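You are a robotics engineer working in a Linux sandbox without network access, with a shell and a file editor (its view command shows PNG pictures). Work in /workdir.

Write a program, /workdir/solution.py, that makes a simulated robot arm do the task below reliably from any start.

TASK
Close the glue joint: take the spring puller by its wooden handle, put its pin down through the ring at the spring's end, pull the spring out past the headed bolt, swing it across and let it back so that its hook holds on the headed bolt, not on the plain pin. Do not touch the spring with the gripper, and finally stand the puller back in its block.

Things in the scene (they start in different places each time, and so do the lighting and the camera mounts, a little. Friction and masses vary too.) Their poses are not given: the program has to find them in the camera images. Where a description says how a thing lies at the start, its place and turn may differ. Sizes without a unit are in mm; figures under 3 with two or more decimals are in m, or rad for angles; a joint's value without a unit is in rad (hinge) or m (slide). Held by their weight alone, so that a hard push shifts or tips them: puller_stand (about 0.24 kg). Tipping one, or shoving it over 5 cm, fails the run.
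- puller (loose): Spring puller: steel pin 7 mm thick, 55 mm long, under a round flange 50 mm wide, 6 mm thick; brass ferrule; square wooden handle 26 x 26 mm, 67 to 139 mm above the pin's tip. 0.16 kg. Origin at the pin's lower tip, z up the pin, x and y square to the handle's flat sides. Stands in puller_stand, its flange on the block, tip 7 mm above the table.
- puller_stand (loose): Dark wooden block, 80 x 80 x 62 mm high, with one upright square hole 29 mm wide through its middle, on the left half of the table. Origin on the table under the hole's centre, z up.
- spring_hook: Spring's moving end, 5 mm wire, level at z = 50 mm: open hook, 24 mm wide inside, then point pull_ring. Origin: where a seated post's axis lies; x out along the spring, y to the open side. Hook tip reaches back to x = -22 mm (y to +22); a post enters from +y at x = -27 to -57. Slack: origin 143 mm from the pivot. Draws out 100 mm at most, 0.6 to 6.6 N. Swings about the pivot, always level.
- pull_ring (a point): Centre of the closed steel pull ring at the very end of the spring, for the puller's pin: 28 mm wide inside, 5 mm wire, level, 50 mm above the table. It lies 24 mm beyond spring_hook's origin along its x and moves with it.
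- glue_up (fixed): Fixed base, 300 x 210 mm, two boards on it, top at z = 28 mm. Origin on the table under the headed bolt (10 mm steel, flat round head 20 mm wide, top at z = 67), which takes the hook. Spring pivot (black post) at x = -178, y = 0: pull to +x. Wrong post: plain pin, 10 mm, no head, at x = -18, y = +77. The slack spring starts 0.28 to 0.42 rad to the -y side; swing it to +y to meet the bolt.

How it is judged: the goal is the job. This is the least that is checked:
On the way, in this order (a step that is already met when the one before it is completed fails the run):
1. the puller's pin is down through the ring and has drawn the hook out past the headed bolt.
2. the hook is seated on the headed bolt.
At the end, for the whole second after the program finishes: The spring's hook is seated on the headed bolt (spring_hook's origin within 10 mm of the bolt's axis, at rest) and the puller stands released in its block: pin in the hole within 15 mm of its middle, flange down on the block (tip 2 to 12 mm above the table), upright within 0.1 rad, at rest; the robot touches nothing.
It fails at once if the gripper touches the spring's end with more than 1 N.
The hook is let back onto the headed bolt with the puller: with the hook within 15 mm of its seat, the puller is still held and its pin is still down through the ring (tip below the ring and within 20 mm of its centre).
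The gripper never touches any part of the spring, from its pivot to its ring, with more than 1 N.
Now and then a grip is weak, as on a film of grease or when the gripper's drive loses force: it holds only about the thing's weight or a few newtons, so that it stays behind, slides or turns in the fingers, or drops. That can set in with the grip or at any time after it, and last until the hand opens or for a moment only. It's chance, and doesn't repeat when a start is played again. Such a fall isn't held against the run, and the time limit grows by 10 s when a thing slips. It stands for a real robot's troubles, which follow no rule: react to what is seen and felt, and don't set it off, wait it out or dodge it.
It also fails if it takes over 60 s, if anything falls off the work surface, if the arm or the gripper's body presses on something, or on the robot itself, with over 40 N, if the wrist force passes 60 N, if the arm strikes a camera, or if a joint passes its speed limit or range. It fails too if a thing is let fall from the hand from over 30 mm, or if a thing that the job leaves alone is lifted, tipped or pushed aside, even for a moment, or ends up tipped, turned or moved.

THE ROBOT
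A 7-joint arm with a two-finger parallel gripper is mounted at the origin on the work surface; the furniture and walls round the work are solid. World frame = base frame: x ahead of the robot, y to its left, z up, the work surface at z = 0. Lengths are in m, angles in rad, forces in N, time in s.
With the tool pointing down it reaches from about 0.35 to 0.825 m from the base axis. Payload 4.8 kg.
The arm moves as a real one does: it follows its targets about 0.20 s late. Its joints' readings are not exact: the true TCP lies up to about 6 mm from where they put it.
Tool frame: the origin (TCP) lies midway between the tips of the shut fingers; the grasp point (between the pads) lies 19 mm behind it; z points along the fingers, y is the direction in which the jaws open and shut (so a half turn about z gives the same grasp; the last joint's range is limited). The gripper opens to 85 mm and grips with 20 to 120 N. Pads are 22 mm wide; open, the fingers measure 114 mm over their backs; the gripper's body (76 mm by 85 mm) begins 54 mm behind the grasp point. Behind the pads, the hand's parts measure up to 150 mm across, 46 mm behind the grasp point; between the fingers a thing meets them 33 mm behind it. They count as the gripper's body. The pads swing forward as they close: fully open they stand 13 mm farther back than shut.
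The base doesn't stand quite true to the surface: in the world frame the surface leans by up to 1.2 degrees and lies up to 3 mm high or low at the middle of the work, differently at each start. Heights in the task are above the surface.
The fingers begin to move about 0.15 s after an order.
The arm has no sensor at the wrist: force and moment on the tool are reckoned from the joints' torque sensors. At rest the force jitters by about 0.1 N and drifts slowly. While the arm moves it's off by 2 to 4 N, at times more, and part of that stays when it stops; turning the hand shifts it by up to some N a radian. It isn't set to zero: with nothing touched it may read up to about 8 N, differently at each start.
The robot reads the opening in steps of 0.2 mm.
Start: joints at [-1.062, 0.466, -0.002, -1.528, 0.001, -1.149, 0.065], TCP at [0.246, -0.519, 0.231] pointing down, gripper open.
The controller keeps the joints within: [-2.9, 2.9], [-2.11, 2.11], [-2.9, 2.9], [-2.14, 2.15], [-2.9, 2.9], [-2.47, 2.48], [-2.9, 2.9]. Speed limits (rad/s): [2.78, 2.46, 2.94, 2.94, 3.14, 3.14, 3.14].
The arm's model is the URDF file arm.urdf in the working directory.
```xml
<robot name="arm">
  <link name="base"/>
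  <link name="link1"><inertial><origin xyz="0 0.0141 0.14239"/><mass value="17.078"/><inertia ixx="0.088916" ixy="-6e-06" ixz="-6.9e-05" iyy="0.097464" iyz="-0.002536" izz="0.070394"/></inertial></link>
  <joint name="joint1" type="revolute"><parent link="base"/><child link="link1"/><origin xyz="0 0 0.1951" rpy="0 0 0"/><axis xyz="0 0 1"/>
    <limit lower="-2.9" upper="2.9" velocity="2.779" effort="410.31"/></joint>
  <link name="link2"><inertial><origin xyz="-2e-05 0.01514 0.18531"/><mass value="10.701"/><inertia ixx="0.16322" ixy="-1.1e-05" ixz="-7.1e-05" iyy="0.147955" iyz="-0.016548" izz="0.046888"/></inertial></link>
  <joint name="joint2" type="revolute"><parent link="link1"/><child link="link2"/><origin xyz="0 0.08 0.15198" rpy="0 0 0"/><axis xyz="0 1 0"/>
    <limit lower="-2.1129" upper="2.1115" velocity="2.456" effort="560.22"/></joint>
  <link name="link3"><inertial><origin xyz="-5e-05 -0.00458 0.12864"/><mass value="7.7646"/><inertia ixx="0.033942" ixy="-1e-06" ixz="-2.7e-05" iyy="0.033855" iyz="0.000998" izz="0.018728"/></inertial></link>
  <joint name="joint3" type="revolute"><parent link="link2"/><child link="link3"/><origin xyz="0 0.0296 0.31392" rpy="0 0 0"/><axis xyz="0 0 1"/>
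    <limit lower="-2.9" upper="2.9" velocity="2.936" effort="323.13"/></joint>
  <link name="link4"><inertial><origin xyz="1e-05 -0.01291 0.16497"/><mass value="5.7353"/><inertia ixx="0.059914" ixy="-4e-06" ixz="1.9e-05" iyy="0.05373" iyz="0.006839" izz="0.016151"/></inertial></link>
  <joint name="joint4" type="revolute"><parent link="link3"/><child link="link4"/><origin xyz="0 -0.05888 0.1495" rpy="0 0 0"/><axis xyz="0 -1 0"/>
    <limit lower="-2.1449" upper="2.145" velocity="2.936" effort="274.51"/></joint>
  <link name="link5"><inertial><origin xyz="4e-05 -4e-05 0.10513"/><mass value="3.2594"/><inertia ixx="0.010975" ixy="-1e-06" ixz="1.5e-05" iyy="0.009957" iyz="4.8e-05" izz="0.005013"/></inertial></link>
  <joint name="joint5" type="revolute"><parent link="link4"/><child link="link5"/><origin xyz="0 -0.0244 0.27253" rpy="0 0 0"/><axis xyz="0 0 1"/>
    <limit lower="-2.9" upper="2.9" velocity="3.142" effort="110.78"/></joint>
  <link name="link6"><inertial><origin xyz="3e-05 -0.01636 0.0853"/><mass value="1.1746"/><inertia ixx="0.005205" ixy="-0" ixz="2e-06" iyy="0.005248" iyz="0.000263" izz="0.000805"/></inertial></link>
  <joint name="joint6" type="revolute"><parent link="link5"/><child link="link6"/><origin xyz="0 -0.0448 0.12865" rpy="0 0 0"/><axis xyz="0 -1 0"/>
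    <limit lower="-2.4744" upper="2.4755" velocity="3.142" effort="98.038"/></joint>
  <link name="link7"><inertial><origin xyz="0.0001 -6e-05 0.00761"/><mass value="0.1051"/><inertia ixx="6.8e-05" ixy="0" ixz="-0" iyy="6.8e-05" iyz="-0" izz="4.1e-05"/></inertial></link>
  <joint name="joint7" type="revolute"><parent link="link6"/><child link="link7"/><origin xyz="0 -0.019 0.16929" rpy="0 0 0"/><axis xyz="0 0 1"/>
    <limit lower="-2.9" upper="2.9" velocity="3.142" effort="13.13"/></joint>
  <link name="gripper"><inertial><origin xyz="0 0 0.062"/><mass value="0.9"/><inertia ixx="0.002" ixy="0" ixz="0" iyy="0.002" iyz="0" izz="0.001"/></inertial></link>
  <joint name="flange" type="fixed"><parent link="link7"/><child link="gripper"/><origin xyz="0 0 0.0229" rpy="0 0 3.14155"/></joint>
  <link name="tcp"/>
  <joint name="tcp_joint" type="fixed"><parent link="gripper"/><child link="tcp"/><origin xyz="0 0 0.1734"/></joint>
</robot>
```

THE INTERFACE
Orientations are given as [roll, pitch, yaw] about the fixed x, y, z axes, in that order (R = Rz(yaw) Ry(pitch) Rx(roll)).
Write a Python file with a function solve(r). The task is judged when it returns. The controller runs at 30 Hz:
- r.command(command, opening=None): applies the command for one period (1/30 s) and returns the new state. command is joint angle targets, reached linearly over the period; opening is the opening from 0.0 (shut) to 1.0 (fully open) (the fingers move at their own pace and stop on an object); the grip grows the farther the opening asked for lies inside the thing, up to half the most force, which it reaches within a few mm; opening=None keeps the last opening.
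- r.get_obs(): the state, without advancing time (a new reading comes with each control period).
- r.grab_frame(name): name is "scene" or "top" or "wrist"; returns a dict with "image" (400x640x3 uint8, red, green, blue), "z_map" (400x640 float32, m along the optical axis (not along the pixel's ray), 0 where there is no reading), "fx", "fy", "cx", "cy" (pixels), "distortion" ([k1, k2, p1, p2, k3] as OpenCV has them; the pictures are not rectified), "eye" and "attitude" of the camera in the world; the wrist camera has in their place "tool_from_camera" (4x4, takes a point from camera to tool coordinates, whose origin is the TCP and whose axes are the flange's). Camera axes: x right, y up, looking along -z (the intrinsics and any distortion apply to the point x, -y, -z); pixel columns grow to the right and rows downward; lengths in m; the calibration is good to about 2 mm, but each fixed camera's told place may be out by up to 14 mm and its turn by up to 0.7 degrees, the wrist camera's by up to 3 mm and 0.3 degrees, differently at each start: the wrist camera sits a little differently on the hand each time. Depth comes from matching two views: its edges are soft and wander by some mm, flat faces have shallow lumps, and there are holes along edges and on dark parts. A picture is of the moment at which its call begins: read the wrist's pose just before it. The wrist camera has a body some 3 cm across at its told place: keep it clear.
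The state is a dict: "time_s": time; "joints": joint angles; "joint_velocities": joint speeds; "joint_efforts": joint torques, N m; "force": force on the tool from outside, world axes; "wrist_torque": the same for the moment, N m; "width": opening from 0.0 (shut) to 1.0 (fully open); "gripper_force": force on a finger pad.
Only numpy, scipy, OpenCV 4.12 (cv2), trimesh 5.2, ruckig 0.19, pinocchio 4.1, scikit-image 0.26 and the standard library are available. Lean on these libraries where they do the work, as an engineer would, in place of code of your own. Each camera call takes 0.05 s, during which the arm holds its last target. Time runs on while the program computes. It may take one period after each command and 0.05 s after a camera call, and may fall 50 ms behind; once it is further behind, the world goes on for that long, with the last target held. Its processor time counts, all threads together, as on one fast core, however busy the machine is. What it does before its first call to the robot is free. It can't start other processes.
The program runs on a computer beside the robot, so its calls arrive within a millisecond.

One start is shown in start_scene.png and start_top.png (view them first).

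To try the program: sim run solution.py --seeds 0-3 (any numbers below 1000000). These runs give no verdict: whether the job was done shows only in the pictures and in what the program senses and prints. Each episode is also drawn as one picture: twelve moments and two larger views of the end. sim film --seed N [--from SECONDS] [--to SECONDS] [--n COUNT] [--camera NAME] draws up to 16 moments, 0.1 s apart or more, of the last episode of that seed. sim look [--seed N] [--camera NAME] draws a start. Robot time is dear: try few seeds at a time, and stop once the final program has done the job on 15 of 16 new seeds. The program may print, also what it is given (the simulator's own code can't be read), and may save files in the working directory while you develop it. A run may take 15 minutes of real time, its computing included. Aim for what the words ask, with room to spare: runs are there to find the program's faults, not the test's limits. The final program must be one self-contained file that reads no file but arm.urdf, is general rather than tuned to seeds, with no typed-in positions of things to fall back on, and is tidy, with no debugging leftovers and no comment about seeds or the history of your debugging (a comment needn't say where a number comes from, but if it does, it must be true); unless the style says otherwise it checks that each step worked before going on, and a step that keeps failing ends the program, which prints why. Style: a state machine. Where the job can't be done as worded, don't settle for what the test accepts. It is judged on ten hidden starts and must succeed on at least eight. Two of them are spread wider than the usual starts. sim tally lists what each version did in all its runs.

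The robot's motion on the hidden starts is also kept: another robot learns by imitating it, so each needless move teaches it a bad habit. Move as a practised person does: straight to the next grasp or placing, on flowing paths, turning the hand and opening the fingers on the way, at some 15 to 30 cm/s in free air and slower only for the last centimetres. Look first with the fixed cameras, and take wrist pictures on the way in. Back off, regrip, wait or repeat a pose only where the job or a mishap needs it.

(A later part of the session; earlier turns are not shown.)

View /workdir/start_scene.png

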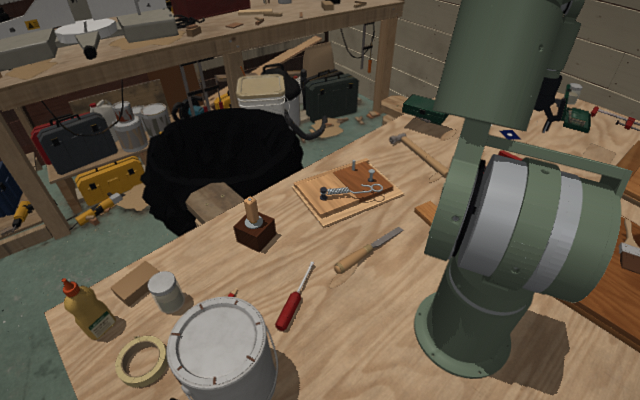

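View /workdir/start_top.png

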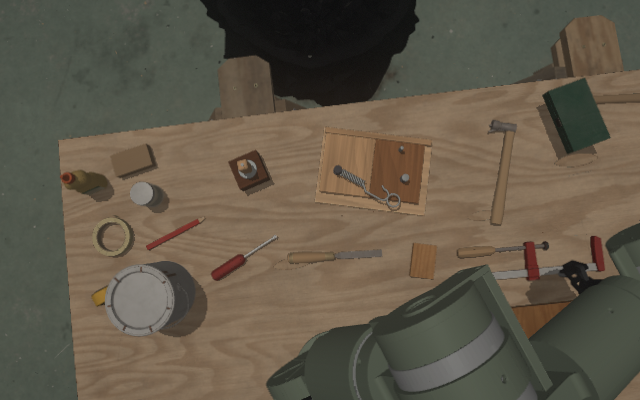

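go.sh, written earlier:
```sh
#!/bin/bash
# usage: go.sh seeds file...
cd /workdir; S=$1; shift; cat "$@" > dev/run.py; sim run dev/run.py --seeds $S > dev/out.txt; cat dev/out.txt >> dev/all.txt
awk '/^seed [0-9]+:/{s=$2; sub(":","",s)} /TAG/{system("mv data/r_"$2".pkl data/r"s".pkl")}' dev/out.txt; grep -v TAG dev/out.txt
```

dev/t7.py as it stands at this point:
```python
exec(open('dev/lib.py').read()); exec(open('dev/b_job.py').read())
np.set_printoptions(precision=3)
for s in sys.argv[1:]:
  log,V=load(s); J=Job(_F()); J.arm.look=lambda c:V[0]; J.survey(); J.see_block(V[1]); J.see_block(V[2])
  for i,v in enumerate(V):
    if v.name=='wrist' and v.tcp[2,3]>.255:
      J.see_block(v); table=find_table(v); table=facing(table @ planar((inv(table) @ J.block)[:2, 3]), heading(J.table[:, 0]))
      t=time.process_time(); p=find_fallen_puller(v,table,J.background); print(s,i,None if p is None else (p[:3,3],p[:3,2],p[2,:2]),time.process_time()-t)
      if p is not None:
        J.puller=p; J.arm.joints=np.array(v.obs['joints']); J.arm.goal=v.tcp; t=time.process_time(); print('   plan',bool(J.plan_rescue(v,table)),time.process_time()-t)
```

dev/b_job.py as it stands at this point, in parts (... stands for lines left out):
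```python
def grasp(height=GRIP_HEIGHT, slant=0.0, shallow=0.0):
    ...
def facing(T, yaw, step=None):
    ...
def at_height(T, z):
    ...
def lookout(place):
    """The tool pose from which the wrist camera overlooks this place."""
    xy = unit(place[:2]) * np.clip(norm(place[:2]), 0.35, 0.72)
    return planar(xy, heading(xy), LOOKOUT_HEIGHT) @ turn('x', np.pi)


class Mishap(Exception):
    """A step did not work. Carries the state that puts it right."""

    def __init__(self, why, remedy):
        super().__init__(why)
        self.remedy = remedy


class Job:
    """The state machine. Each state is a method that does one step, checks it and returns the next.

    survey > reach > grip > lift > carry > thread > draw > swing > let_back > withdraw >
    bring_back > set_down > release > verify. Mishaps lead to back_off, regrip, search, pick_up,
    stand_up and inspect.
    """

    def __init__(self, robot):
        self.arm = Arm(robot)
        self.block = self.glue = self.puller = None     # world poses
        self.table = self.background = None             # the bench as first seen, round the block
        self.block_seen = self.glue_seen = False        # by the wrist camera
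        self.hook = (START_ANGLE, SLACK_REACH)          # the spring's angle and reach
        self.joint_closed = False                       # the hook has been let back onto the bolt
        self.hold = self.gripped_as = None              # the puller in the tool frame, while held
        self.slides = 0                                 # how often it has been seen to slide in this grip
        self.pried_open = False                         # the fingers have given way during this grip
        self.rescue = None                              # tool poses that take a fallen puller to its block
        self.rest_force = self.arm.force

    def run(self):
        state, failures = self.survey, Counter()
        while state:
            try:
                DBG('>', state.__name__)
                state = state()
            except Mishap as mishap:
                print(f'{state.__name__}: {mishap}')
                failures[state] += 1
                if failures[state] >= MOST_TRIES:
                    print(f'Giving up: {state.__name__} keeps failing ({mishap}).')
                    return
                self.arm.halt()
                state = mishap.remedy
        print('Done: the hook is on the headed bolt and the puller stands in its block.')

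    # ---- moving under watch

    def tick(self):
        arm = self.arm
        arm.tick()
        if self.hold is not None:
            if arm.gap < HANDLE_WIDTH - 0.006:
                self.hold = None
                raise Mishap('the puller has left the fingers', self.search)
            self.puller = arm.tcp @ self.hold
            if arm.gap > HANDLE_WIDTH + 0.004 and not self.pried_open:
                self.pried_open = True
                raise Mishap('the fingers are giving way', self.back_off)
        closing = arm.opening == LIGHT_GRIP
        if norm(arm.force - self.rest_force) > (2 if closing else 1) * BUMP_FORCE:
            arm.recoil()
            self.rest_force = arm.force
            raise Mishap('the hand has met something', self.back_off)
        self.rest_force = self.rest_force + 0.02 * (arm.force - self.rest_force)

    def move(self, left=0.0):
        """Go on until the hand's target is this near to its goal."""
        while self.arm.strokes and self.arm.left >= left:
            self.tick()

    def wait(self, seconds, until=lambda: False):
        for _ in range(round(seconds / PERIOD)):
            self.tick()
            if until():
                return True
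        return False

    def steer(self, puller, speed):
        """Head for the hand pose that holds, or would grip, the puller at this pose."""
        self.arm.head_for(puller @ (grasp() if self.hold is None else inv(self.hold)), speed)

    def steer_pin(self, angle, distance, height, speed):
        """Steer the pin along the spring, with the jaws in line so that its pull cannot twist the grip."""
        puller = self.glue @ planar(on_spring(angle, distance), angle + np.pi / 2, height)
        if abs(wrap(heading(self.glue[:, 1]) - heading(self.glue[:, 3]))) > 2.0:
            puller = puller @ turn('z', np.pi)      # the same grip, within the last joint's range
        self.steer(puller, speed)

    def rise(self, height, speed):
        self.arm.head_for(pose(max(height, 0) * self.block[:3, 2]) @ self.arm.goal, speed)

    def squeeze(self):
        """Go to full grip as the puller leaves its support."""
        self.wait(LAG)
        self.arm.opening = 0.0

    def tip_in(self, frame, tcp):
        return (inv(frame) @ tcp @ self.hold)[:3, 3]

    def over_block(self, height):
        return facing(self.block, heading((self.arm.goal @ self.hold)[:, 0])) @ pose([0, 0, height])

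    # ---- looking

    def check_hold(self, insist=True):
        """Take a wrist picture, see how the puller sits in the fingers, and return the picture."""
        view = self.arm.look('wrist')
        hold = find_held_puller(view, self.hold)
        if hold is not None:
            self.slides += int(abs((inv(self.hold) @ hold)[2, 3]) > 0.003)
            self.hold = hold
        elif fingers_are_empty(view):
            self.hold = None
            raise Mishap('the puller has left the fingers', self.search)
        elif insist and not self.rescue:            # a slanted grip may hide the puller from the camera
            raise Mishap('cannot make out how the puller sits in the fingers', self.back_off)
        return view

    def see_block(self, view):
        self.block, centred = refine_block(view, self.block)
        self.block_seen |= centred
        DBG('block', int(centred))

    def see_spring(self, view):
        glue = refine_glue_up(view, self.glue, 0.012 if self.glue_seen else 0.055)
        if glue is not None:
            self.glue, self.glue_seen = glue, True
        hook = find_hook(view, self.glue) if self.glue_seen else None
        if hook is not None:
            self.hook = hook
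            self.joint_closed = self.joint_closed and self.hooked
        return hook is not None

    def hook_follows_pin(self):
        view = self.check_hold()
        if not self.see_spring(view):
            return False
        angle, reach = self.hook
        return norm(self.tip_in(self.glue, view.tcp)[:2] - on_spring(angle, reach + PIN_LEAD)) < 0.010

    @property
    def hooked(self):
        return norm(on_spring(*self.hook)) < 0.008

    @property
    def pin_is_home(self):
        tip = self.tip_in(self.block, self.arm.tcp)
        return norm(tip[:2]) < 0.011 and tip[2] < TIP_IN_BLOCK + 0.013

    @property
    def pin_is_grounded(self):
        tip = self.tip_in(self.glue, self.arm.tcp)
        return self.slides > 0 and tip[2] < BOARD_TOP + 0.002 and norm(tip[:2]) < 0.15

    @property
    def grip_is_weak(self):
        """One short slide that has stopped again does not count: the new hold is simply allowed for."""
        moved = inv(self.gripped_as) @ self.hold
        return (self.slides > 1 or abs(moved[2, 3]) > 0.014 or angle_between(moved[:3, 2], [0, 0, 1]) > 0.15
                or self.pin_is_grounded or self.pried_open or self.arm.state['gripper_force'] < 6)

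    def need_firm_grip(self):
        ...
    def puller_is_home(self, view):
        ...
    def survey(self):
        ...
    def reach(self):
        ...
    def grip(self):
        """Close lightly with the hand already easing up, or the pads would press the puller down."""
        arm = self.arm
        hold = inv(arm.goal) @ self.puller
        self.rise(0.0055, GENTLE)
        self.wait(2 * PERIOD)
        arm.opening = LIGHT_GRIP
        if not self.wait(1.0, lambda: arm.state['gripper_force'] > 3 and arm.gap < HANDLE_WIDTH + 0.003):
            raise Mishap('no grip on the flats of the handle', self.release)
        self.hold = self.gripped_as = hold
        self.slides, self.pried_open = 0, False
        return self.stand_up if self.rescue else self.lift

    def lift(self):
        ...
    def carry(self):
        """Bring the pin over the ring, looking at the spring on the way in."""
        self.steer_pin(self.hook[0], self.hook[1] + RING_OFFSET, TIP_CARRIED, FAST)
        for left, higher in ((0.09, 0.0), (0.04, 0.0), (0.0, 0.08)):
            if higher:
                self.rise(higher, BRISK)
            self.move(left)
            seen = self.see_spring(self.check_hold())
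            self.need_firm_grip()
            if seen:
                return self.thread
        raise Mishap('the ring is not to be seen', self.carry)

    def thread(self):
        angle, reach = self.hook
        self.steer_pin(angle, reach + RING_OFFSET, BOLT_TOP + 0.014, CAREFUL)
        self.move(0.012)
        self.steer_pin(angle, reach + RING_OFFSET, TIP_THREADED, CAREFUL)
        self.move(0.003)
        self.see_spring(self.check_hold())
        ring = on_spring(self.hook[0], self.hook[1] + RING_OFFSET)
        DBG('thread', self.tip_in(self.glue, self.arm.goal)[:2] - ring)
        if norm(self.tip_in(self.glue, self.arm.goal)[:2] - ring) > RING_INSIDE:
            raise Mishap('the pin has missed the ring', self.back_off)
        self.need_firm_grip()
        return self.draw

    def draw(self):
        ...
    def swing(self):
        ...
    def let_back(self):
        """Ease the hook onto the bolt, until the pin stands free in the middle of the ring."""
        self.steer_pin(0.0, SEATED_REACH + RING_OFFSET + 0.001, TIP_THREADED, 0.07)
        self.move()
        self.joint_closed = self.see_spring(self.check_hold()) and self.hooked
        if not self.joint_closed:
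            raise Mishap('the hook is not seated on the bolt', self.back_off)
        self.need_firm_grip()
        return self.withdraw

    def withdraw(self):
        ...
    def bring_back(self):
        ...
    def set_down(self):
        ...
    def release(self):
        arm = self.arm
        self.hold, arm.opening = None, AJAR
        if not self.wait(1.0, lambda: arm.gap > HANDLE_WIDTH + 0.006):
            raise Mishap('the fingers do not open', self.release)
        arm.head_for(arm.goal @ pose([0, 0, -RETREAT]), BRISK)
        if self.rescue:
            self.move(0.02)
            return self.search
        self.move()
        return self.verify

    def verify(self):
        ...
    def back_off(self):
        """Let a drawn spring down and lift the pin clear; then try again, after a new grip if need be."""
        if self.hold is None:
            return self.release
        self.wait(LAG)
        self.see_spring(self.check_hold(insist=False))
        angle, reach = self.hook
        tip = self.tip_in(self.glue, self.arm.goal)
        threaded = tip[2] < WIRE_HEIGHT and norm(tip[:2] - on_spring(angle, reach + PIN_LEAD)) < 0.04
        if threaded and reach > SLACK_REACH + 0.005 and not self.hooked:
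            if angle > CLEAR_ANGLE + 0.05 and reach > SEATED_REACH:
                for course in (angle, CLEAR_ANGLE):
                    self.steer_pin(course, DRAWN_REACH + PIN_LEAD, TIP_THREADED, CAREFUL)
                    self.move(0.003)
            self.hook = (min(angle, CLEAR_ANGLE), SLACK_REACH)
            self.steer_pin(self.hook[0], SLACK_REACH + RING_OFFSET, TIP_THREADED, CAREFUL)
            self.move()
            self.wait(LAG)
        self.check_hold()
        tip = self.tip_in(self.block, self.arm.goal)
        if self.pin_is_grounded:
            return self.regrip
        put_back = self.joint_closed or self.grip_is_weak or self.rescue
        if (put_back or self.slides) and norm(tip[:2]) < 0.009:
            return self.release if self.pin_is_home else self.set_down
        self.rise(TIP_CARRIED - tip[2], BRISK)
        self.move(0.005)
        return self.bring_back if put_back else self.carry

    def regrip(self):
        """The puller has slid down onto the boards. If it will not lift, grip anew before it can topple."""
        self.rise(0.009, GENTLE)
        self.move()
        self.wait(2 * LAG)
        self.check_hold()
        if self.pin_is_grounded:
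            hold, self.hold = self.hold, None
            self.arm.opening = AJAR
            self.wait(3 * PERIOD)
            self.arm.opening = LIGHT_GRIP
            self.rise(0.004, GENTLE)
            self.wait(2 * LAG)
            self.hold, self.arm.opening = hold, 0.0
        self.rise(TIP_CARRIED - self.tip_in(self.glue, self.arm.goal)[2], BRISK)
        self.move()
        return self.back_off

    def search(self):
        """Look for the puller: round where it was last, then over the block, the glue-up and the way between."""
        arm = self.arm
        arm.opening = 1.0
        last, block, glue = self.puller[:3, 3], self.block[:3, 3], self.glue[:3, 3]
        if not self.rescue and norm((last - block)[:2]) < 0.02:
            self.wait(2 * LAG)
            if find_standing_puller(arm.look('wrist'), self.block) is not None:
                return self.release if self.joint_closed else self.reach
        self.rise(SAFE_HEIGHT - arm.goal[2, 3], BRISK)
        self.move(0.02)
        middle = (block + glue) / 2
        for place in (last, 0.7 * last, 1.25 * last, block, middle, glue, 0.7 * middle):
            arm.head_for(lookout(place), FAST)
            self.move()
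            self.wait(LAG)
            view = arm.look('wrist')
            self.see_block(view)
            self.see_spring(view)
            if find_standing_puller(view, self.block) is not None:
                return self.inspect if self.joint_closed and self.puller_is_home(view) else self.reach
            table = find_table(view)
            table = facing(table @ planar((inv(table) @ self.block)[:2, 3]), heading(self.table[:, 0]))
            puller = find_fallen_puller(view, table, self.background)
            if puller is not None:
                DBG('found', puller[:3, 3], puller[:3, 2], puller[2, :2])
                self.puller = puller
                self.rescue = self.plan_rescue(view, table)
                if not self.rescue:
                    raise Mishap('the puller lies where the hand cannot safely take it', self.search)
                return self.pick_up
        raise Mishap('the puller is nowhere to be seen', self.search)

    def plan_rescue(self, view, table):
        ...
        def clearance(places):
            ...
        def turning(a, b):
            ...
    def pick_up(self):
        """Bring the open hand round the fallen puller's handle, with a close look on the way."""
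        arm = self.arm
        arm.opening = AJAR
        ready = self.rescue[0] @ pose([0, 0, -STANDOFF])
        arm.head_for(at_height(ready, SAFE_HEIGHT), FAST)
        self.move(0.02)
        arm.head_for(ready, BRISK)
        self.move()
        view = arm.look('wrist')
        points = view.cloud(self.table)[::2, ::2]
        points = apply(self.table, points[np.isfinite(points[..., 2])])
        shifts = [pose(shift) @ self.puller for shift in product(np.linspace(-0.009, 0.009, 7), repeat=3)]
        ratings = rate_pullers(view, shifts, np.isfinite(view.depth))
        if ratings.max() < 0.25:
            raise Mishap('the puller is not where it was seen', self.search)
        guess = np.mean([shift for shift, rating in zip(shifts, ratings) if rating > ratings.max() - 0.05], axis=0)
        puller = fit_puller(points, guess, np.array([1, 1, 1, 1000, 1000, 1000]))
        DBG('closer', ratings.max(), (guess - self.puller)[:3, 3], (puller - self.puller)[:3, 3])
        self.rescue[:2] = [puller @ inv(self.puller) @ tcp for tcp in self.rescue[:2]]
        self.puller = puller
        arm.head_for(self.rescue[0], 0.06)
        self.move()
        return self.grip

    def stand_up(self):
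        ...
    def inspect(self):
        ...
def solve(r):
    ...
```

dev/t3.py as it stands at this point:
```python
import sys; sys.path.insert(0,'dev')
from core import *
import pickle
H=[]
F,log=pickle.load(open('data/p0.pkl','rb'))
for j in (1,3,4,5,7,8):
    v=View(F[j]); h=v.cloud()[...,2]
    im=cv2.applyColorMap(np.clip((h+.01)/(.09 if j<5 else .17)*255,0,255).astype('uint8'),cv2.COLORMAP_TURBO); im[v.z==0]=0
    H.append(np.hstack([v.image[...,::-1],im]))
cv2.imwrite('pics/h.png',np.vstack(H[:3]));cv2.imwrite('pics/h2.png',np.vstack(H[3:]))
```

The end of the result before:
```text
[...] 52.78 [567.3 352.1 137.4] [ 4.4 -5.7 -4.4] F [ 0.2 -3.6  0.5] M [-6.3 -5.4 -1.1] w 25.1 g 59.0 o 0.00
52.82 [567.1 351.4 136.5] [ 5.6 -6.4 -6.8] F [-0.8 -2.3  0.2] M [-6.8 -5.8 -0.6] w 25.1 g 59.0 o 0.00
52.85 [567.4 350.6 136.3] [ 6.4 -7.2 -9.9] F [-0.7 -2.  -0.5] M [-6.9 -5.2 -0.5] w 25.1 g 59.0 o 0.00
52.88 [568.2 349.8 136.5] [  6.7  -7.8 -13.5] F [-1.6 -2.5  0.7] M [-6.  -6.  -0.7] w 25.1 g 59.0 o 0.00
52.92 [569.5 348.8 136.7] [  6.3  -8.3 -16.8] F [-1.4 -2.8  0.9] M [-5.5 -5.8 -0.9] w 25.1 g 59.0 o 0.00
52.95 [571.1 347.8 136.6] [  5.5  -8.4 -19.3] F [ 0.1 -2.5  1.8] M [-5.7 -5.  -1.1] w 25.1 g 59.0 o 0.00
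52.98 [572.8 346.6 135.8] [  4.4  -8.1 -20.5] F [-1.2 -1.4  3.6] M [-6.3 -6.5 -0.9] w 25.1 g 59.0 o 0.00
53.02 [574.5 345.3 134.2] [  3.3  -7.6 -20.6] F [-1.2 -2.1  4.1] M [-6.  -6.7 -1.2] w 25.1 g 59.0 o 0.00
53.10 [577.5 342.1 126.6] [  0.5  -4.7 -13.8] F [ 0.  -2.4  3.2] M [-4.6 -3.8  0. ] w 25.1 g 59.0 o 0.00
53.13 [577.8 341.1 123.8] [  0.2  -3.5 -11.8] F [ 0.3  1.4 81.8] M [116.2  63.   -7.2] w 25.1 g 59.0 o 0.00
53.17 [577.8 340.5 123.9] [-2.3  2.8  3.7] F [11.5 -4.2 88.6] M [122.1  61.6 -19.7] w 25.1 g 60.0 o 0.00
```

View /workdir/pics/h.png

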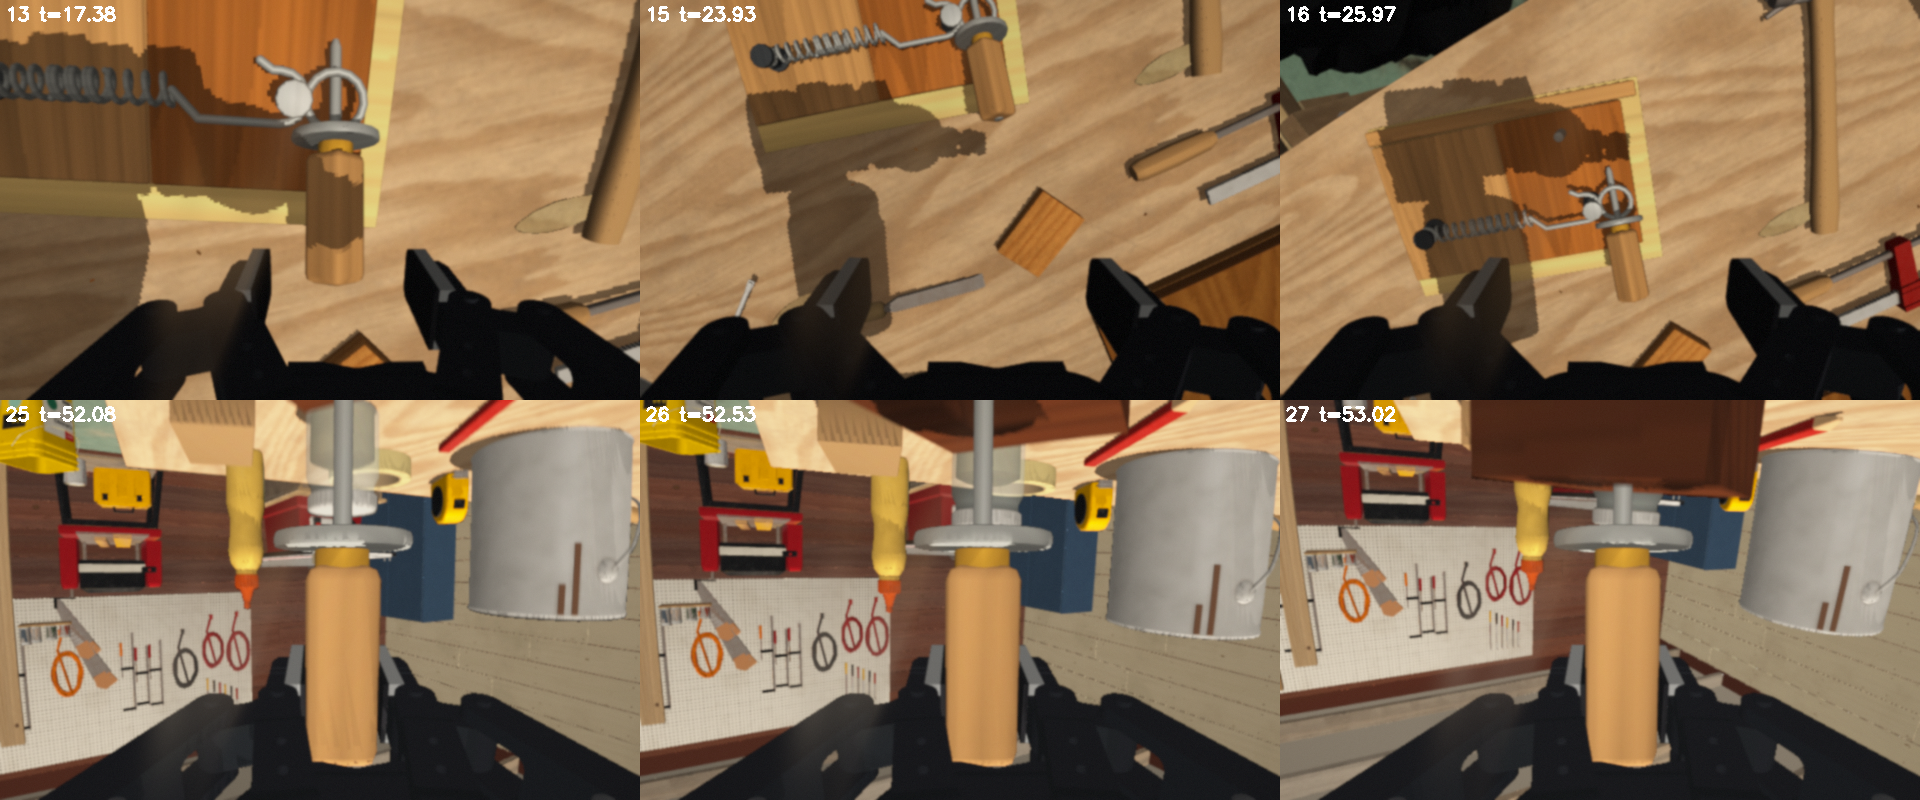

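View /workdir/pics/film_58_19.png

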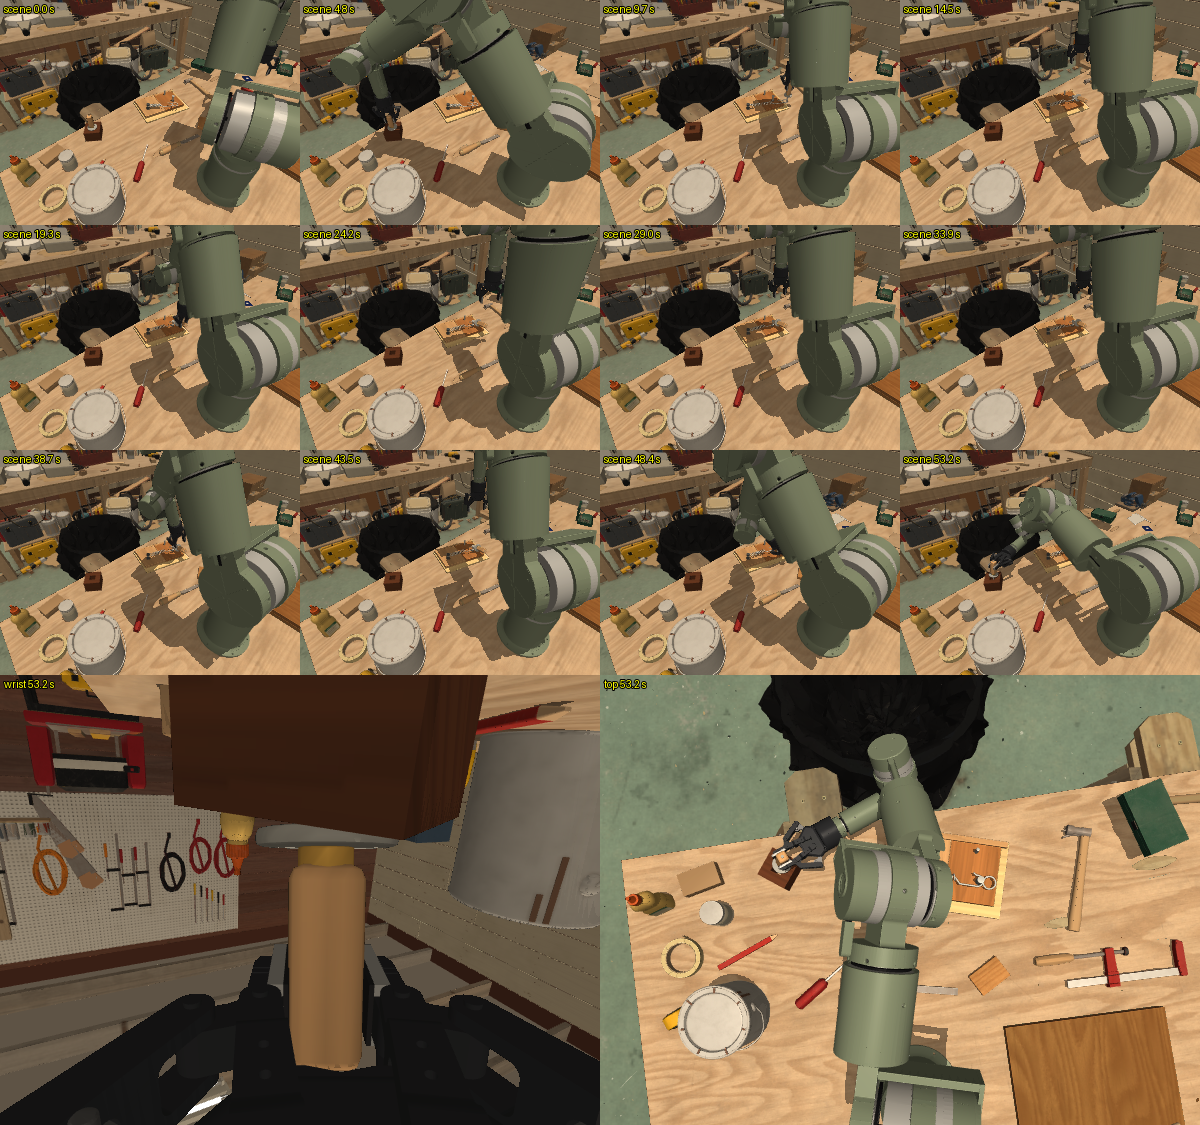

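```bash
cd /workdir; python - <<'E'
def rep(s,a,b):
    assert s.count(a)==1,(a,s.count(a)); return s.replace(a,b)
s=open('dev/b_job.py').read()
s=rep(s,"""        self.block, centred = refine_block(view, self.block)
        self.block_seen |= centred
""","""        block, centred = refine_block(view, self.block)
        if centred or not self.block_seen:
            self.block, self.block_seen = block, centred
""")
a=s.index("    def regrip("); b=s.index("    def search("); s=s[:a]+s[b:]
s=rep(s,"        if self.pin_is_grounded:\n            return self.regrip\n","")
s=rep(s,"back_off, regrip, search, pick_up,\n    stand_up and inspect.","back_off, search, pick_up, stand_up\n    and inspect.")
a=s.index("    @property\n    def pin_is_grounded"); b=s.index("    @property\n    def grip_is_weak"); s=s[:a]+s[b:]
s=rep(s,"or self.pin_is_grounded ","")
s=rep(s,"""        if not self.wait(1.0, lambda: arm.state['gripper_force'] > 3 and arm.gap < HANDLE_WIDTH + 0.003):
            raise Mishap('no grip on the flats of the handle', self.release)""","""        if not self.wait(1.0, lambda: arm.state['gripper_force'] > 3 and arm.gap < self.widest_grip):
            raise Mishap('no proper grip on the handle', self.release)""")
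s=rep(s,"arm.gap > HANDLE_WIDTH + 0.004 and","arm.gap > self.widest_grip + 0.001 and")
s=rep(s,"""    @property
    def grip_is_weak""",'''    @property
    def widest_grip(self):
        """The work needs the handle's flats; a fallen puller may be taken home by its corners."""
        return HANDLE_WIDTH * np.sqrt(2) if self.rescue else HANDLE_WIDTH + 0.003

    @property
    def grip_is_weak''')
s=rep(s,"arm.gap > HANDLE_WIDTH + 0.006)","arm.gap > self.widest_grip + 0.003)")
s=rep(s,"""                self.puller = puller
                self.rescue = self.plan""","""                if puller[2, 2] < 0.9:              # keep the jaws level: closing them rolls the handle to suit
                    puller = pose(puller[:3, 3], axes(puller[:3, 2], [0, 0, 1]))
                self.puller = puller
                self.rescue = self.plan""")
s=rep(s,"""        self.need_firm_grip()
        return self.withdraw""","        return self.withdraw")
open('dev/b_job.py','w').write(s)
E
dev/go.sh 19 dev/a_base.py dev/b_job.py dev/rec.py dev/fault.py dev/plan.py | grep -v "hold \[\|block [01]"
dev/go.sh 100-107 dev/a_base.py dev/b_job.py dev/rec.py | grep -v 'drawn\|> \| hook -\?0\|printed\|hold \[\|block 1'
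```

```text
seed 19: ran (29.61 s, 1.18 s of it while the program computed)
  peaks (forces smoothed over 0.04 s; joint_speed as a share of its limit): {'wrist_N': 5.61, 'joint_speed': 0.33}
  printed:
    10.23 > let_back
    11.30 hook -0.002 0.18 0.4637
    11.30 > withdraw
    11.93 hook -0.002 0.1805 0.5315
    withdraw: the grip is weak
    11.93 > back_off
    back_off: the puller has left the fingers
    12.18 > search
    13.30 hook 0.001 0.1775 0.6748
    13.86 fallen 0.7073
    13.86 found [ 0.5725 -0.2046  0.0335] [-0.9335  0.1303  0.3342] [-0.8576 -0.391 ]
    14.38 plan [ 0.0083 -0.0012 -1.    ] [ 0.9904 -0.1383  0.0083] [-0.4711  0.8161 -0.3348] [-0.0179  0.      0.1065] 1
    14.38 > pick_up
    15.96 closer 0.9643 [-0.003  0.     0.   ] [-0.003   0.0001  0.0008]
    17.19 > grip
    17.59 > stand_up
    21.12 > bring_back
    21.31 > set_down
    23.02 set [-0.0006 -0.0004  0.0152]
    23.02 > release
    23.76 > search
    26.31 hook -0.962 0.152 0.0219
    26.31 final [-0.0025 -0.0022  0.007 ]
    26.31 > inspect
    28.16 hook 0.007 0.178 0.8397
    Done: the hook is on the headed bolt and the puller stands in its block.
    grip min (48, 5.12)
seed 19 drawn, picture: /workdir/pics/film_59_19.png
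1 run
seed 100: ran (17.6 s)
  peaks (forces smoothed over 0.04 s; joint_speed as a share of its limit): {'wrist_N': 6.02, 'joint_speed': 0.18}
     8.10 thread [-0.0021 -0.0007]
    14.47 block 0
    15.03 set [0.0012 0.0021 0.0112]
    16.15 final [ 0.0014 -0.0008  0.007 ]
    Done: the hook is on the headed bolt and the puller stands in its block.
    grip min (34, 4.95)
seed 101: ran (17.5 s)
  peaks (forces smoothed over 0.04 s; joint_speed as a share of its limit): {'wrist_N': 5.61, 'joint_speed': 0.36}
     8.20 thread [-0.0029  0.0012]
    14.93 set [ 0.     -0.002   0.0109]
    16.05 final [-0.0015 -0.0004  0.007 ]
    Done: the hook is on the headed bolt and the puller stands in its block.
    grip min (34, 5.55)
seed 102: ran (16.73 s)
  peaks (forces smoothed over 0.04 s; joint_speed as a share of its limit): {'wrist_N': 5.41, 'joint_speed': 0.36}
     7.23 thread [-0.003   0.0001]
    14.17 set [0.0005 0.0002 0.011 ]
    15.28 final [-0.0004 -0.0011  0.007 ]
    Done: the hook is on the headed bolt and the puller stands in its block.
    grip min (9, 5.27)
seed 103: ran (15.7 s)
  peaks (forces smoothed over 0.04 s; joint_speed as a share of its limit): {'wrist_N': 5.28, 'joint_speed': 0.41}
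     6.77 thread [-0.0026  0.0014]
    13.13 set [-0.0029 -0.0029  0.0111]
    14.25 final [0.0018 0.002  0.007 ]
    Done: the hook is on the headed bolt and the puller stands in its block.
    grip min (16, 9.2)
seed 104: ran (16.5 s)
  peaks (forces smoothed over 0.04 s; joint_speed as a share of its limit): {'wrist_N': 5.67, 'joint_speed': 0.19}
     7.33 thread [-0.0026  0.0015]
    13.93 set [ 0.0021 -0.0023  0.0108]
    15.05 final [ 0.0026 -0.0031  0.007 ]
    Done: the hook is on the headed bolt and the puller stands in its block.
    grip min (18, 4.92)
seed 105: ran (17.0 s)
  peaks (forces smoothed over 0.04 s; joint_speed as a share of its limit): {'wrist_N': 5.69, 'joint_speed': 0.18}
     7.67 thread [-0.0023  0.0021]
    14.43 set [ 0.0016 -0.0014  0.0109]
    15.55 final [-0.0012  0.0014  0.007 ]
    Done: the hook is on the headed bolt and the puller stands in its block.
    grip min (34, 4.95)
seed 106: ran (17.3 s)
  peaks (forces smoothed over 0.04 s; joint_speed as a share of its limit): {'wrist_N': 5.29, 'joint_speed': 0.28}
     8.00 thread [-0.0023  0.0007]
    14.17 block 0
    14.73 set [-0.001  -0.0014  0.0111]
    15.85 final [-0.0004  0.0007  0.007 ]
    Done: the hook is on the headed bolt and the puller stands in its block.
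    grip min (20, 10.37)
seed 107: ran (16.8 s)
  peaks (forces smoothed over 0.04 s; joint_speed as a share of its limit): {'wrist_N': 6.05, 'joint_speed': 0.36}
     7.50 thread [-0.0018  0.0012]
    14.23 set [-0.0003 -0.0016  0.0109]
    15.35 final [0.0007 0.0004 0.007 ]
    Done: the hook is on the headed bolt and the puller stands in its block.
    grip min (41, 4.72)
8 run
```

```bash
cd /workdir; cat dev/a_base.py dev/b_job.py | grep -v "DBG(" > solution.py; python -m py_compile solution.py; awk 'length>120' solution.py; grep -n "DBG\|pickle\|seed" solution.py; python - <<'E'
import re,ast
s=open('solution.py').read()
for n in set(re.findall(r'def (\w+)',s))|set(re.findall(r'\b[A-Z_]{4,}\b',s)):
    if len(re.findall(r'\b'+n+r'\b',s))<2: print('unused',n)
E
sed -n '60,72p;295,345p' solution.py; sim run solution.py --seeds 2000-2007 | grep -v printed;  sim run solution.py --seeds 2008-2015 | grep -v printed
```

```text
unused solve
unused LOCAL_WORLD_ALIGNED
unused INTER_NEAREST
unused MORPH_OPEN
unused MORPH_CLOSE
unused CC_STAT_AREA

# ---------------------------------------------------------------- geometry

def pose(position=(0, 0, 0), rotation=np.eye(3)):
    T = np.eye(4)
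    T[:3, :3], T[:3, 3] = rotation, position
    return T


def turn(axis, angle):
    return pose(rotation=pin.exp3(angle * np.eye(3)['xyz'.index(axis)]))


    """Points along the wire of the ring and the hook, or `offset` beside it, as x + iy."""
    ring = RING_OFFSET + (0.0165 + offset) * np.exp(1j * np.linspace(-2.3, 2.3, 18))
    bend = -0.007 + (0.0145 + offset) * np.exp(1j * np.array([-1.5, -1.2, -0.9, 0.9, 1.2, 1.5]))
    parts = [ring, bend]
    for a, b, count in ((-0.012 + 0.015j, -0.022 + 0.021j, 4), (-0.010 - 0.0145j, -0.053 - 0.0145j, 8),
                        (-0.058 - 0.012j, -0.064 - 0.005j, 3)):
        parts.append(np.linspace(a, b, count) + offset * 1j * (b - a) / abs(b - a))
    return np.concatenate(parts)


def find_hook(view, glue):
    """From the wrist camera: the spring's angle and reach, or None. Hidden parts count for nothing."""
    height = view.cloud(glue)[..., 2]
    evidence = 1.0 * ((height > 0.039) & (height < 0.058)) - 1.0 * (height < 0.036)
    cell, corner = 0.001, -0.19 - 0.25j
    chart = view.flatten(evidence, glue @ pose([corner.real, corner.imag, WIRE_HEIGHT]), (320, 500), cell)
    pattern = np.stack([hook_outline(offset) for offset in (0, -0.007, 0.007)])

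    def search(angles, reaches, blur):
        places = (np.exp(1j * angles)[:, None, None] * (reaches[:, None] + pattern.ravel())
                  + complex(*PIVOT) - corner).reshape(-1, pattern.size) / cell
        seen = cv2.remap(cv2.GaussianBlur(chart, (0, 0), blur), places.real.astype(np.float32),
                         places.imag.astype(np.float32), cv2.INTER_LINEAR)
        scores = seen.reshape(len(angles), len(reaches), 3, -1).mean(-1) @ [0.5, -0.25, -0.25]
        i, j = np.unravel_index(scores.argmax(), scores.shape)
        return angles[i], reaches[j], scores[i, j]

    angle, reach, _ = search(np.arange(-1.1, 1.1, 0.015), np.arange(0.137, 0.25, 0.003), 1.8)
    fine = np.linspace(-1, 1, 13)
    angle, reach, score = search(angle + 0.018 * fine, reach + 0.003 * fine, 1.0)
    return (angle, reach) if score > 0.24 else None


def puller_distance(points):
    """Signed distance to the puller's surface, for points in its frame."""
    def upright(side, bottom, top):
        end = abs(points[..., 2] - (bottom + top) / 2) - (top - bottom) / 2
        return np.hypot(np.maximum(side, 0), np.maximum(end, 0)) + np.minimum(np.maximum(side, end), 0)

    r = radius(points)
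    return np.minimum.reduce([upright(r - PIN_RADIUS, 0, HANDLE_BOTTOM),
                              upright(r - FLANGE_RADIUS, PIN_LENGTH, FLANGE_TOP),
                              upright(abs(points[..., :2]).max(-1) - HANDLE_WIDTH / 2, HANDLE_BOTTOM, HANDLE_TOP)])


def puller_surface():
    """Sample points on the puller and their outward normals."""
    samples = []
    for quarter in range(4):
        side = [((HANDLE_WIDTH / 2, y, z), (1, 0, 0))
                for y in (-0.007, 0.007) for z in np.linspace(0.075, 0.133, 7)]
seed 2000: ran (16.75 s)
  peaks (forces smoothed over 0.04 s; joint_speed as a share of its limit): {'wrist_N': 5.67, 'joint_speed': 0.25}
    Done: the hook is on the headed bolt and the puller stands in its block.
seed 2001: ran (16.72 s)
  peaks (forces smoothed over 0.04 s; joint_speed as a share of its limit): {'wrist_N': 5.89, 'joint_speed': 0.37}
    Done: the hook is on the headed bolt and the puller stands in its block.
seed 2002: ran (16.88 s)
  peaks (forces smoothed over 0.04 s; joint_speed as a share of its limit): {'wrist_N': 5.79, 'joint_speed': 0.19}
    Done: the hook is on the headed bolt and the puller stands in its block.
seed 2003: ran (16.82 s)
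  peaks (forces smoothed over 0.04 s; joint_speed as a share of its limit): {'wrist_N': 5.91, 'joint_speed': 0.29}
    Done: the hook is on the headed bolt and the puller stands in its block.
seed 2004: ran (17.35 s)
  peaks (forces smoothed over 0.04 s; joint_speed as a share of its limit): {'wrist_N': 5.5, 'joint_speed': 0.33}
    Done: the hook is on the headed bolt and the puller stands in its block.
seed 2005: ran (17.95 s)
  peaks (forces smoothed over 0.04 s; joint_speed as a share of its limit): {'wrist_N': 5.77, 'joint_speed': 0.26}
    Done: the hook is on the headed bolt and the puller stands in its block.
seed 2006: ran (17.42 s)
  peaks (forces smoothed over 0.04 s; joint_speed as a share of its limit): {'wrist_N': 5.74, 'joint_speed': 0.31}
    Done: the hook is on the headed bolt and the puller stands in its block.
seed 2007: ran (16.75 s)
  peaks (forces smoothed over 0.04 s; joint_speed as a share of its limit): {'wrist_N': 5.9, 'joint_speed': 0.31}
    Done: the hook is on the headed bolt and the puller stands in its block.
seed 2000 drawn, picture: /workdir/pics/film_75_2000.png
seed 2001 drawn, picture: /workdir/pics/film_75_2001.png
seed 2002 drawn, picture: /workdir/pics/film_75_2002.png
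seed 2003 drawn, picture: /workdir/pics/film_75_2003.png
seed 2004 drawn, picture: /workdir/pics/film_75_2004.png
seed 2005 drawn, picture: /workdir/pics/film_75_2005.png
seed 2006 drawn, picture: /workdir/pics/film_75_2006.png
seed 2007 drawn, picture: /workdir/pics/film_75_2007.png
8 run
seed 2008: ran (16.13 s)
  peaks (forces smoothed over 0.04 s; joint_speed as a share of its limit): {'wrist_N': 5.53, 'joint_speed': 0.35}
    Done: the hook is on the headed bolt and the puller stands in its block.
seed 2009: ran (17.52 s)
  peaks (forces smoothed over 0.04 s; joint_speed as a share of its limit): {'wrist_N': 5.61, 'joint_speed': 0.36}
    Done: the hook is on the headed bolt and the puller stands in its block.
seed 2010: ran (17.98 s)
  peaks (forces smoothed over 0.04 s; joint_speed as a share of its limit): {'wrist_N': 5.78, 'joint_speed': 0.21}
    Done: the hook is on the headed bolt and the puller stands in its block.
seed 2011: ran (16.02 s)
  peaks (forces smoothed over 0.04 s; joint_speed as a share of its limit): {'wrist_N': 5.65, 'joint_speed': 0.19}
    Done: the hook is on the headed bolt and the puller stands in its block.
seed 2012: ran (17.32 s)
  peaks (forces smoothed over 0.04 s; joint_speed as a share of its limit): {'wrist_N': 5.68, 'joint_speed': 0.38}
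    Done: the hook is on the headed bolt and the puller stands in its block.
seed 2013: ran (17.28 s)
  peaks (forces smoothed over 0.04 s; joint_speed as a share of its limit): {'wrist_N': 5.73, 'joint_speed': 0.2}
    Done: the hook is on the headed bolt and the puller stands in its block.
seed 2014: ran (16.98 s)
  peaks (forces smoothed over 0.04 s; joint_speed as a share of its limit): {'wrist_N': 5.72, 'joint_speed': 0.2}
    Done: the hook is on the headed bolt and the puller stands in its block.
seed 2015: ran (16.05 s)
  peaks (forces smoothed over 0.04 s; joint_speed as a share of its limit): {'wrist_N': 5.75, 'joint_speed': 0.33}
    Done: the hook is on the headed bolt and the puller stands in its block.
seed 2008 drawn, picture: /workdir/pics/film_83_2008.png
seed 2009 drawn, picture: /workdir/pics/film_83_2009.png
seed 2010 drawn, picture: /workdir/pics/film_83_2010.png
seed 2011 drawn, picture: /workdir/pics/film_83_2011.png
seed 2012 drawn, picture: /workdir/pics/film_83_2012.png
seed 2013 drawn, picture: /workdir/pics/film_83_2013.png
seed 2014 drawn, picture: /workdir/pics/film_83_2014.png
seed 2015 drawn, picture: /workdir/pics/film_83_2015.png
8 run
```

```bash
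cd /workdir; python - <<'E'
import cv2,glob,numpy as np
I=[]
for s in range(2000,2016):
    im=cv2.imread(glob.glob(f'pics/film_*_{s}.png')[0]); a=cv2.resize(im[750:1050,190:450],(260,300)); b=cv2.resize(im[765:915,870:1070],(400,300),interpolation=cv2.INTER_CUBIC)
    t=np.hstack([a,b]); cv2.putText(t,str(s),(5,20),0,.6,(255,255,255),2); I.append(t)
I+=[0*I[0]]*2
cv2.imwrite('pics/h.png',np.vstack([np.hstack(I[i:i+3]) for i in range(0,18,3)]))
E
sim tally | tail -45
```

View /workdir/pics/h.png

```text
versions 1-15: 49 runs
version 16, dev/run.py: 1 runs, on seeds 13; peak wrist force 7 N, highest fall 4 mm, largest shift of a thing to be left alone 0 mm
version 17, dev/run.py: 1 runs, on seeds 17; peak wrist force 6 N, highest fall 50 mm, largest shift of a thing to be left alone 0 mm
version 18, dev/run.py: 1 runs, on seeds 11; peak wrist force 6 N, highest fall 25 mm, largest shift of a thing to be left alone 2 mm
version 19, dev/run.py: 1 runs, on seeds 14; peak wrist force 12 N, highest fall 4 mm, largest shift of a thing to be left alone 0 mm
version 20, dev/run.py: 1 runs, on seeds 13; peak wrist force 6 N, highest fall 4 mm, largest shift of a thing to be left alone 0 mm
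version 21, dev/run.py: 1 runs, on seeds 18; peak wrist force 6 N, highest fall 3 mm, largest shift of a thing to be left alone 0 mm
version 22, dev/run.py: 1 runs, on seeds 18; peak wrist force 3 N, highest fall 0 mm, largest shift of a thing to be left alone 0 mm
version 23, dev/run.py: 1 runs, on seeds 18; peak wrist force 7 N, highest fall 12 mm, largest shift of a thing to be left alone 0 mm
version 24, dev/run.py: 1 runs, on seeds 19; peak wrist force 65 N, highest fall 2 mm, largest shift of a thing to be left alone 0 mm
version 25, dev/run.py: 1 runs, on seeds 19; peak wrist force 6 N, highest fall 5 mm, largest shift of a thing to be left alone 0 mm
version 26, dev/run.py: 8 runs, on seeds 100-107; peak wrist force 6 N, highest fall 1 mm, largest shift of a thing to be left alone 0 mm
version 27, solution.py as it stands: 16 runs, on seeds 2000-2015; peak wrist force 6 N, highest fall 0 mm, largest shift of a thing to be left alone 0 mm
```

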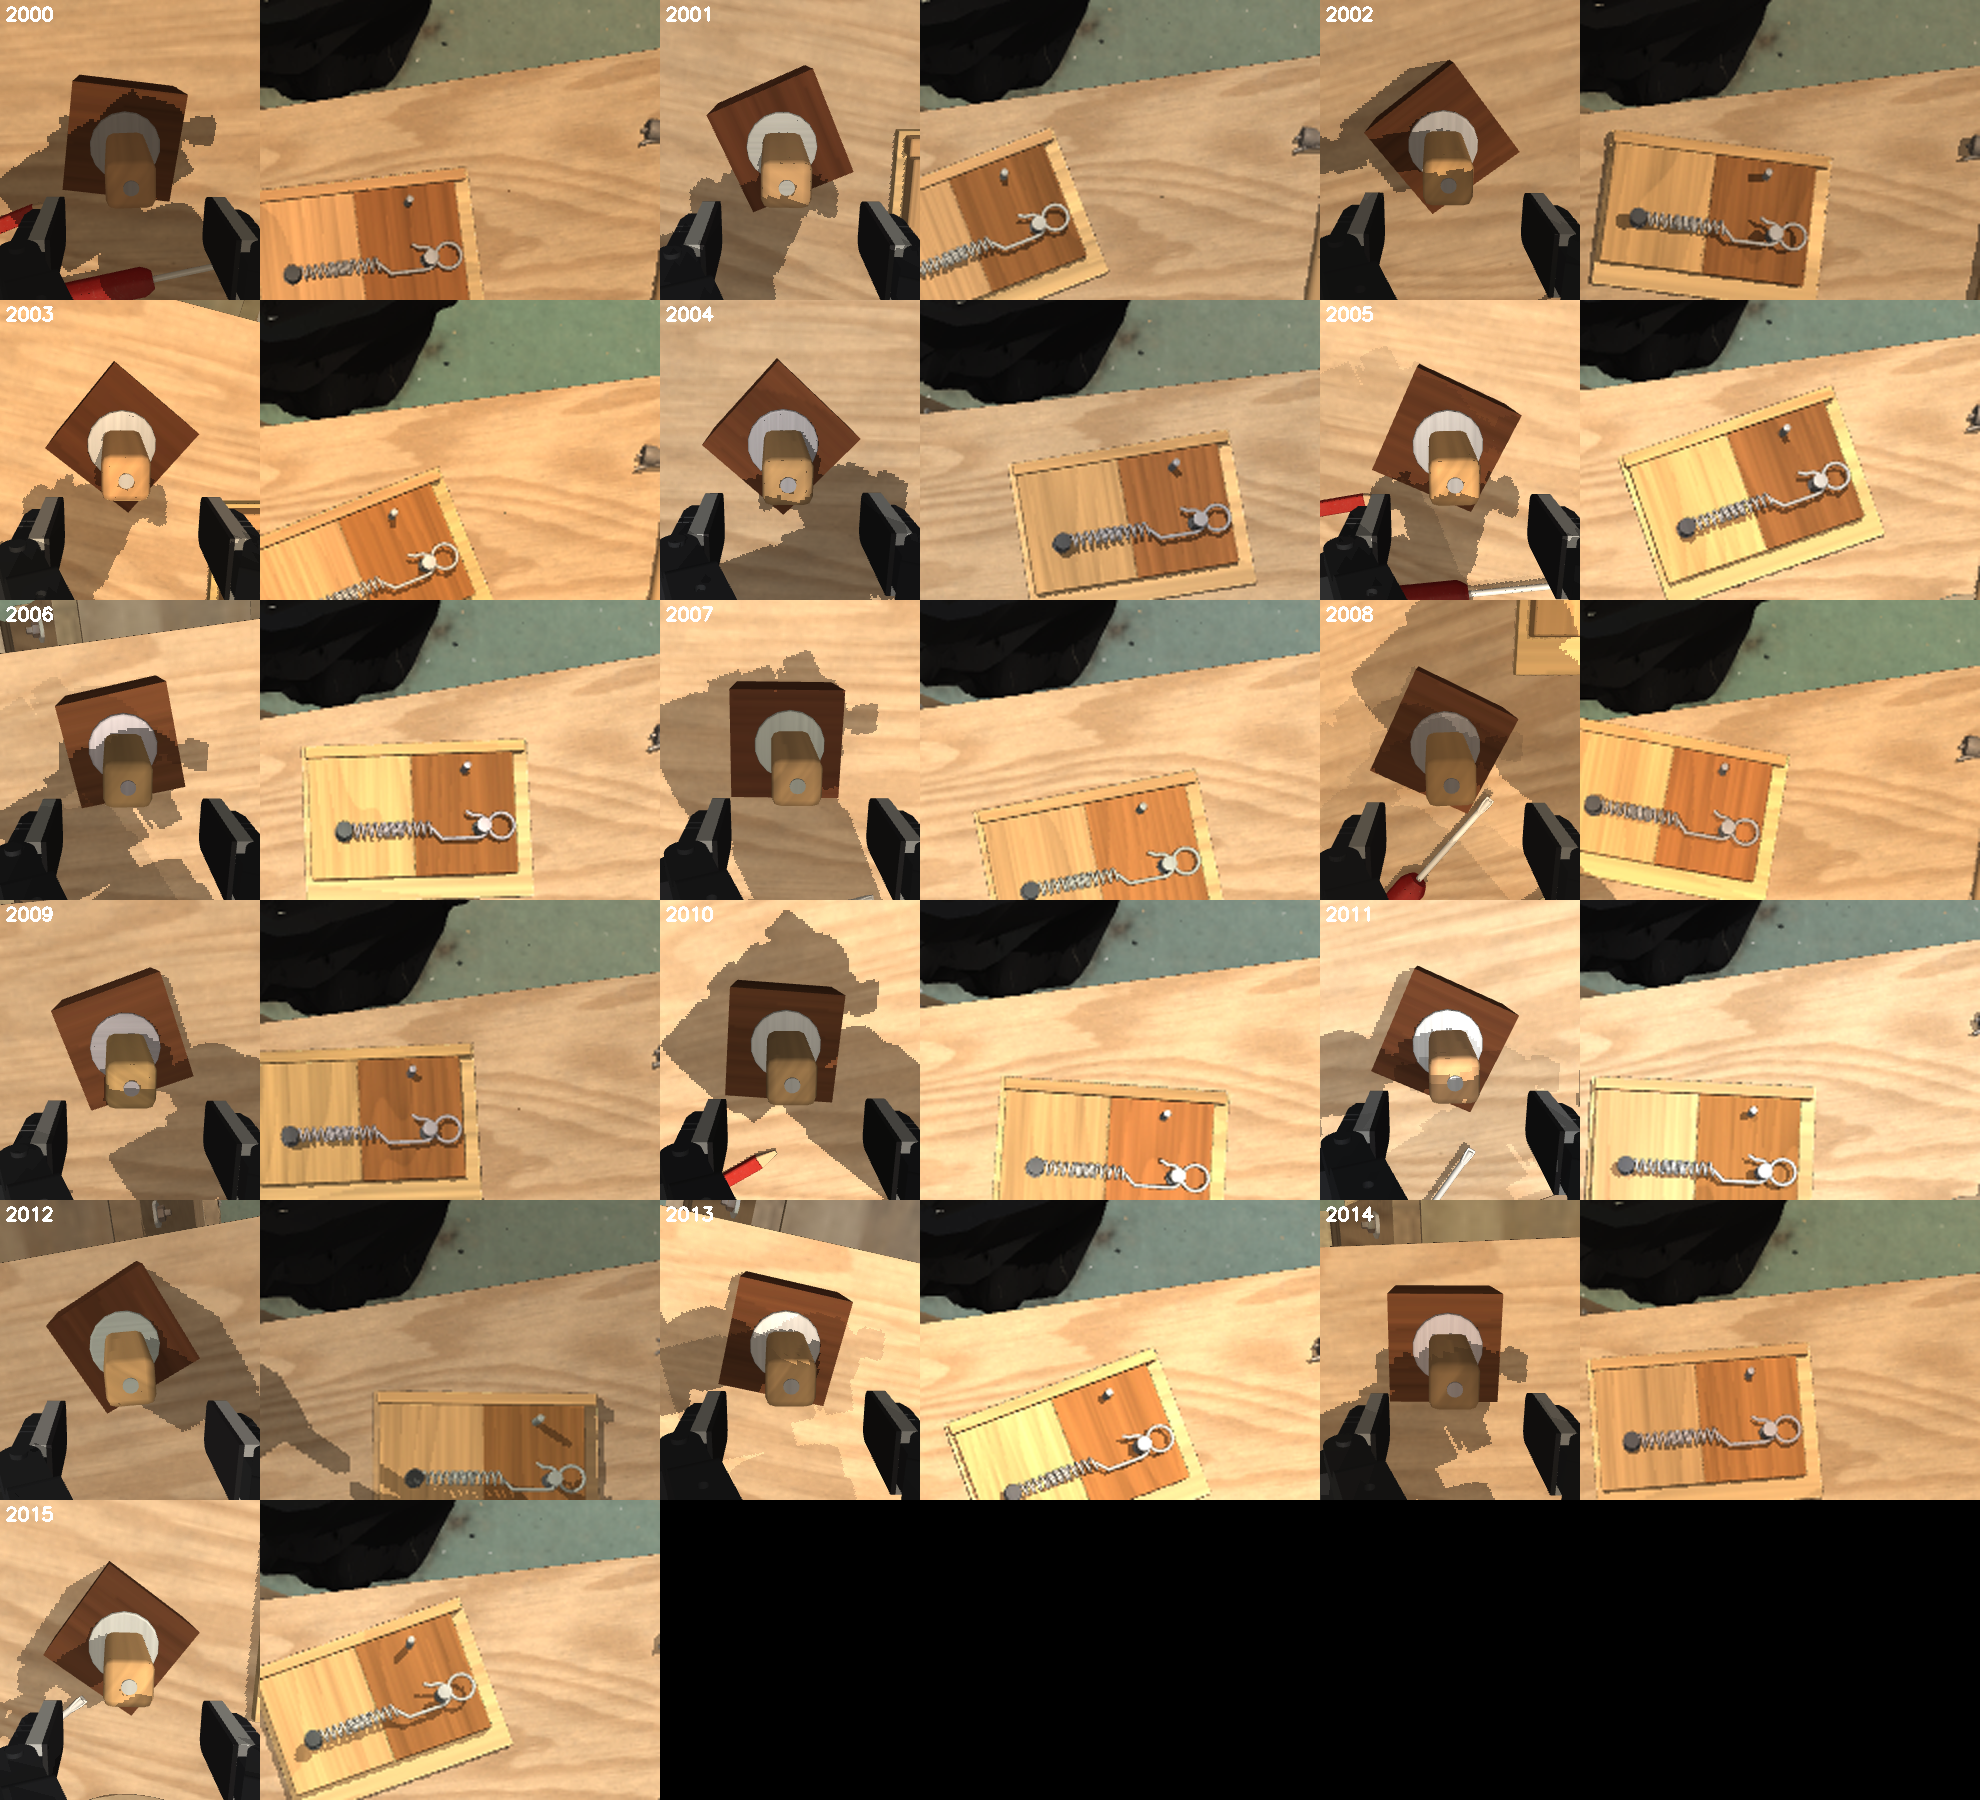

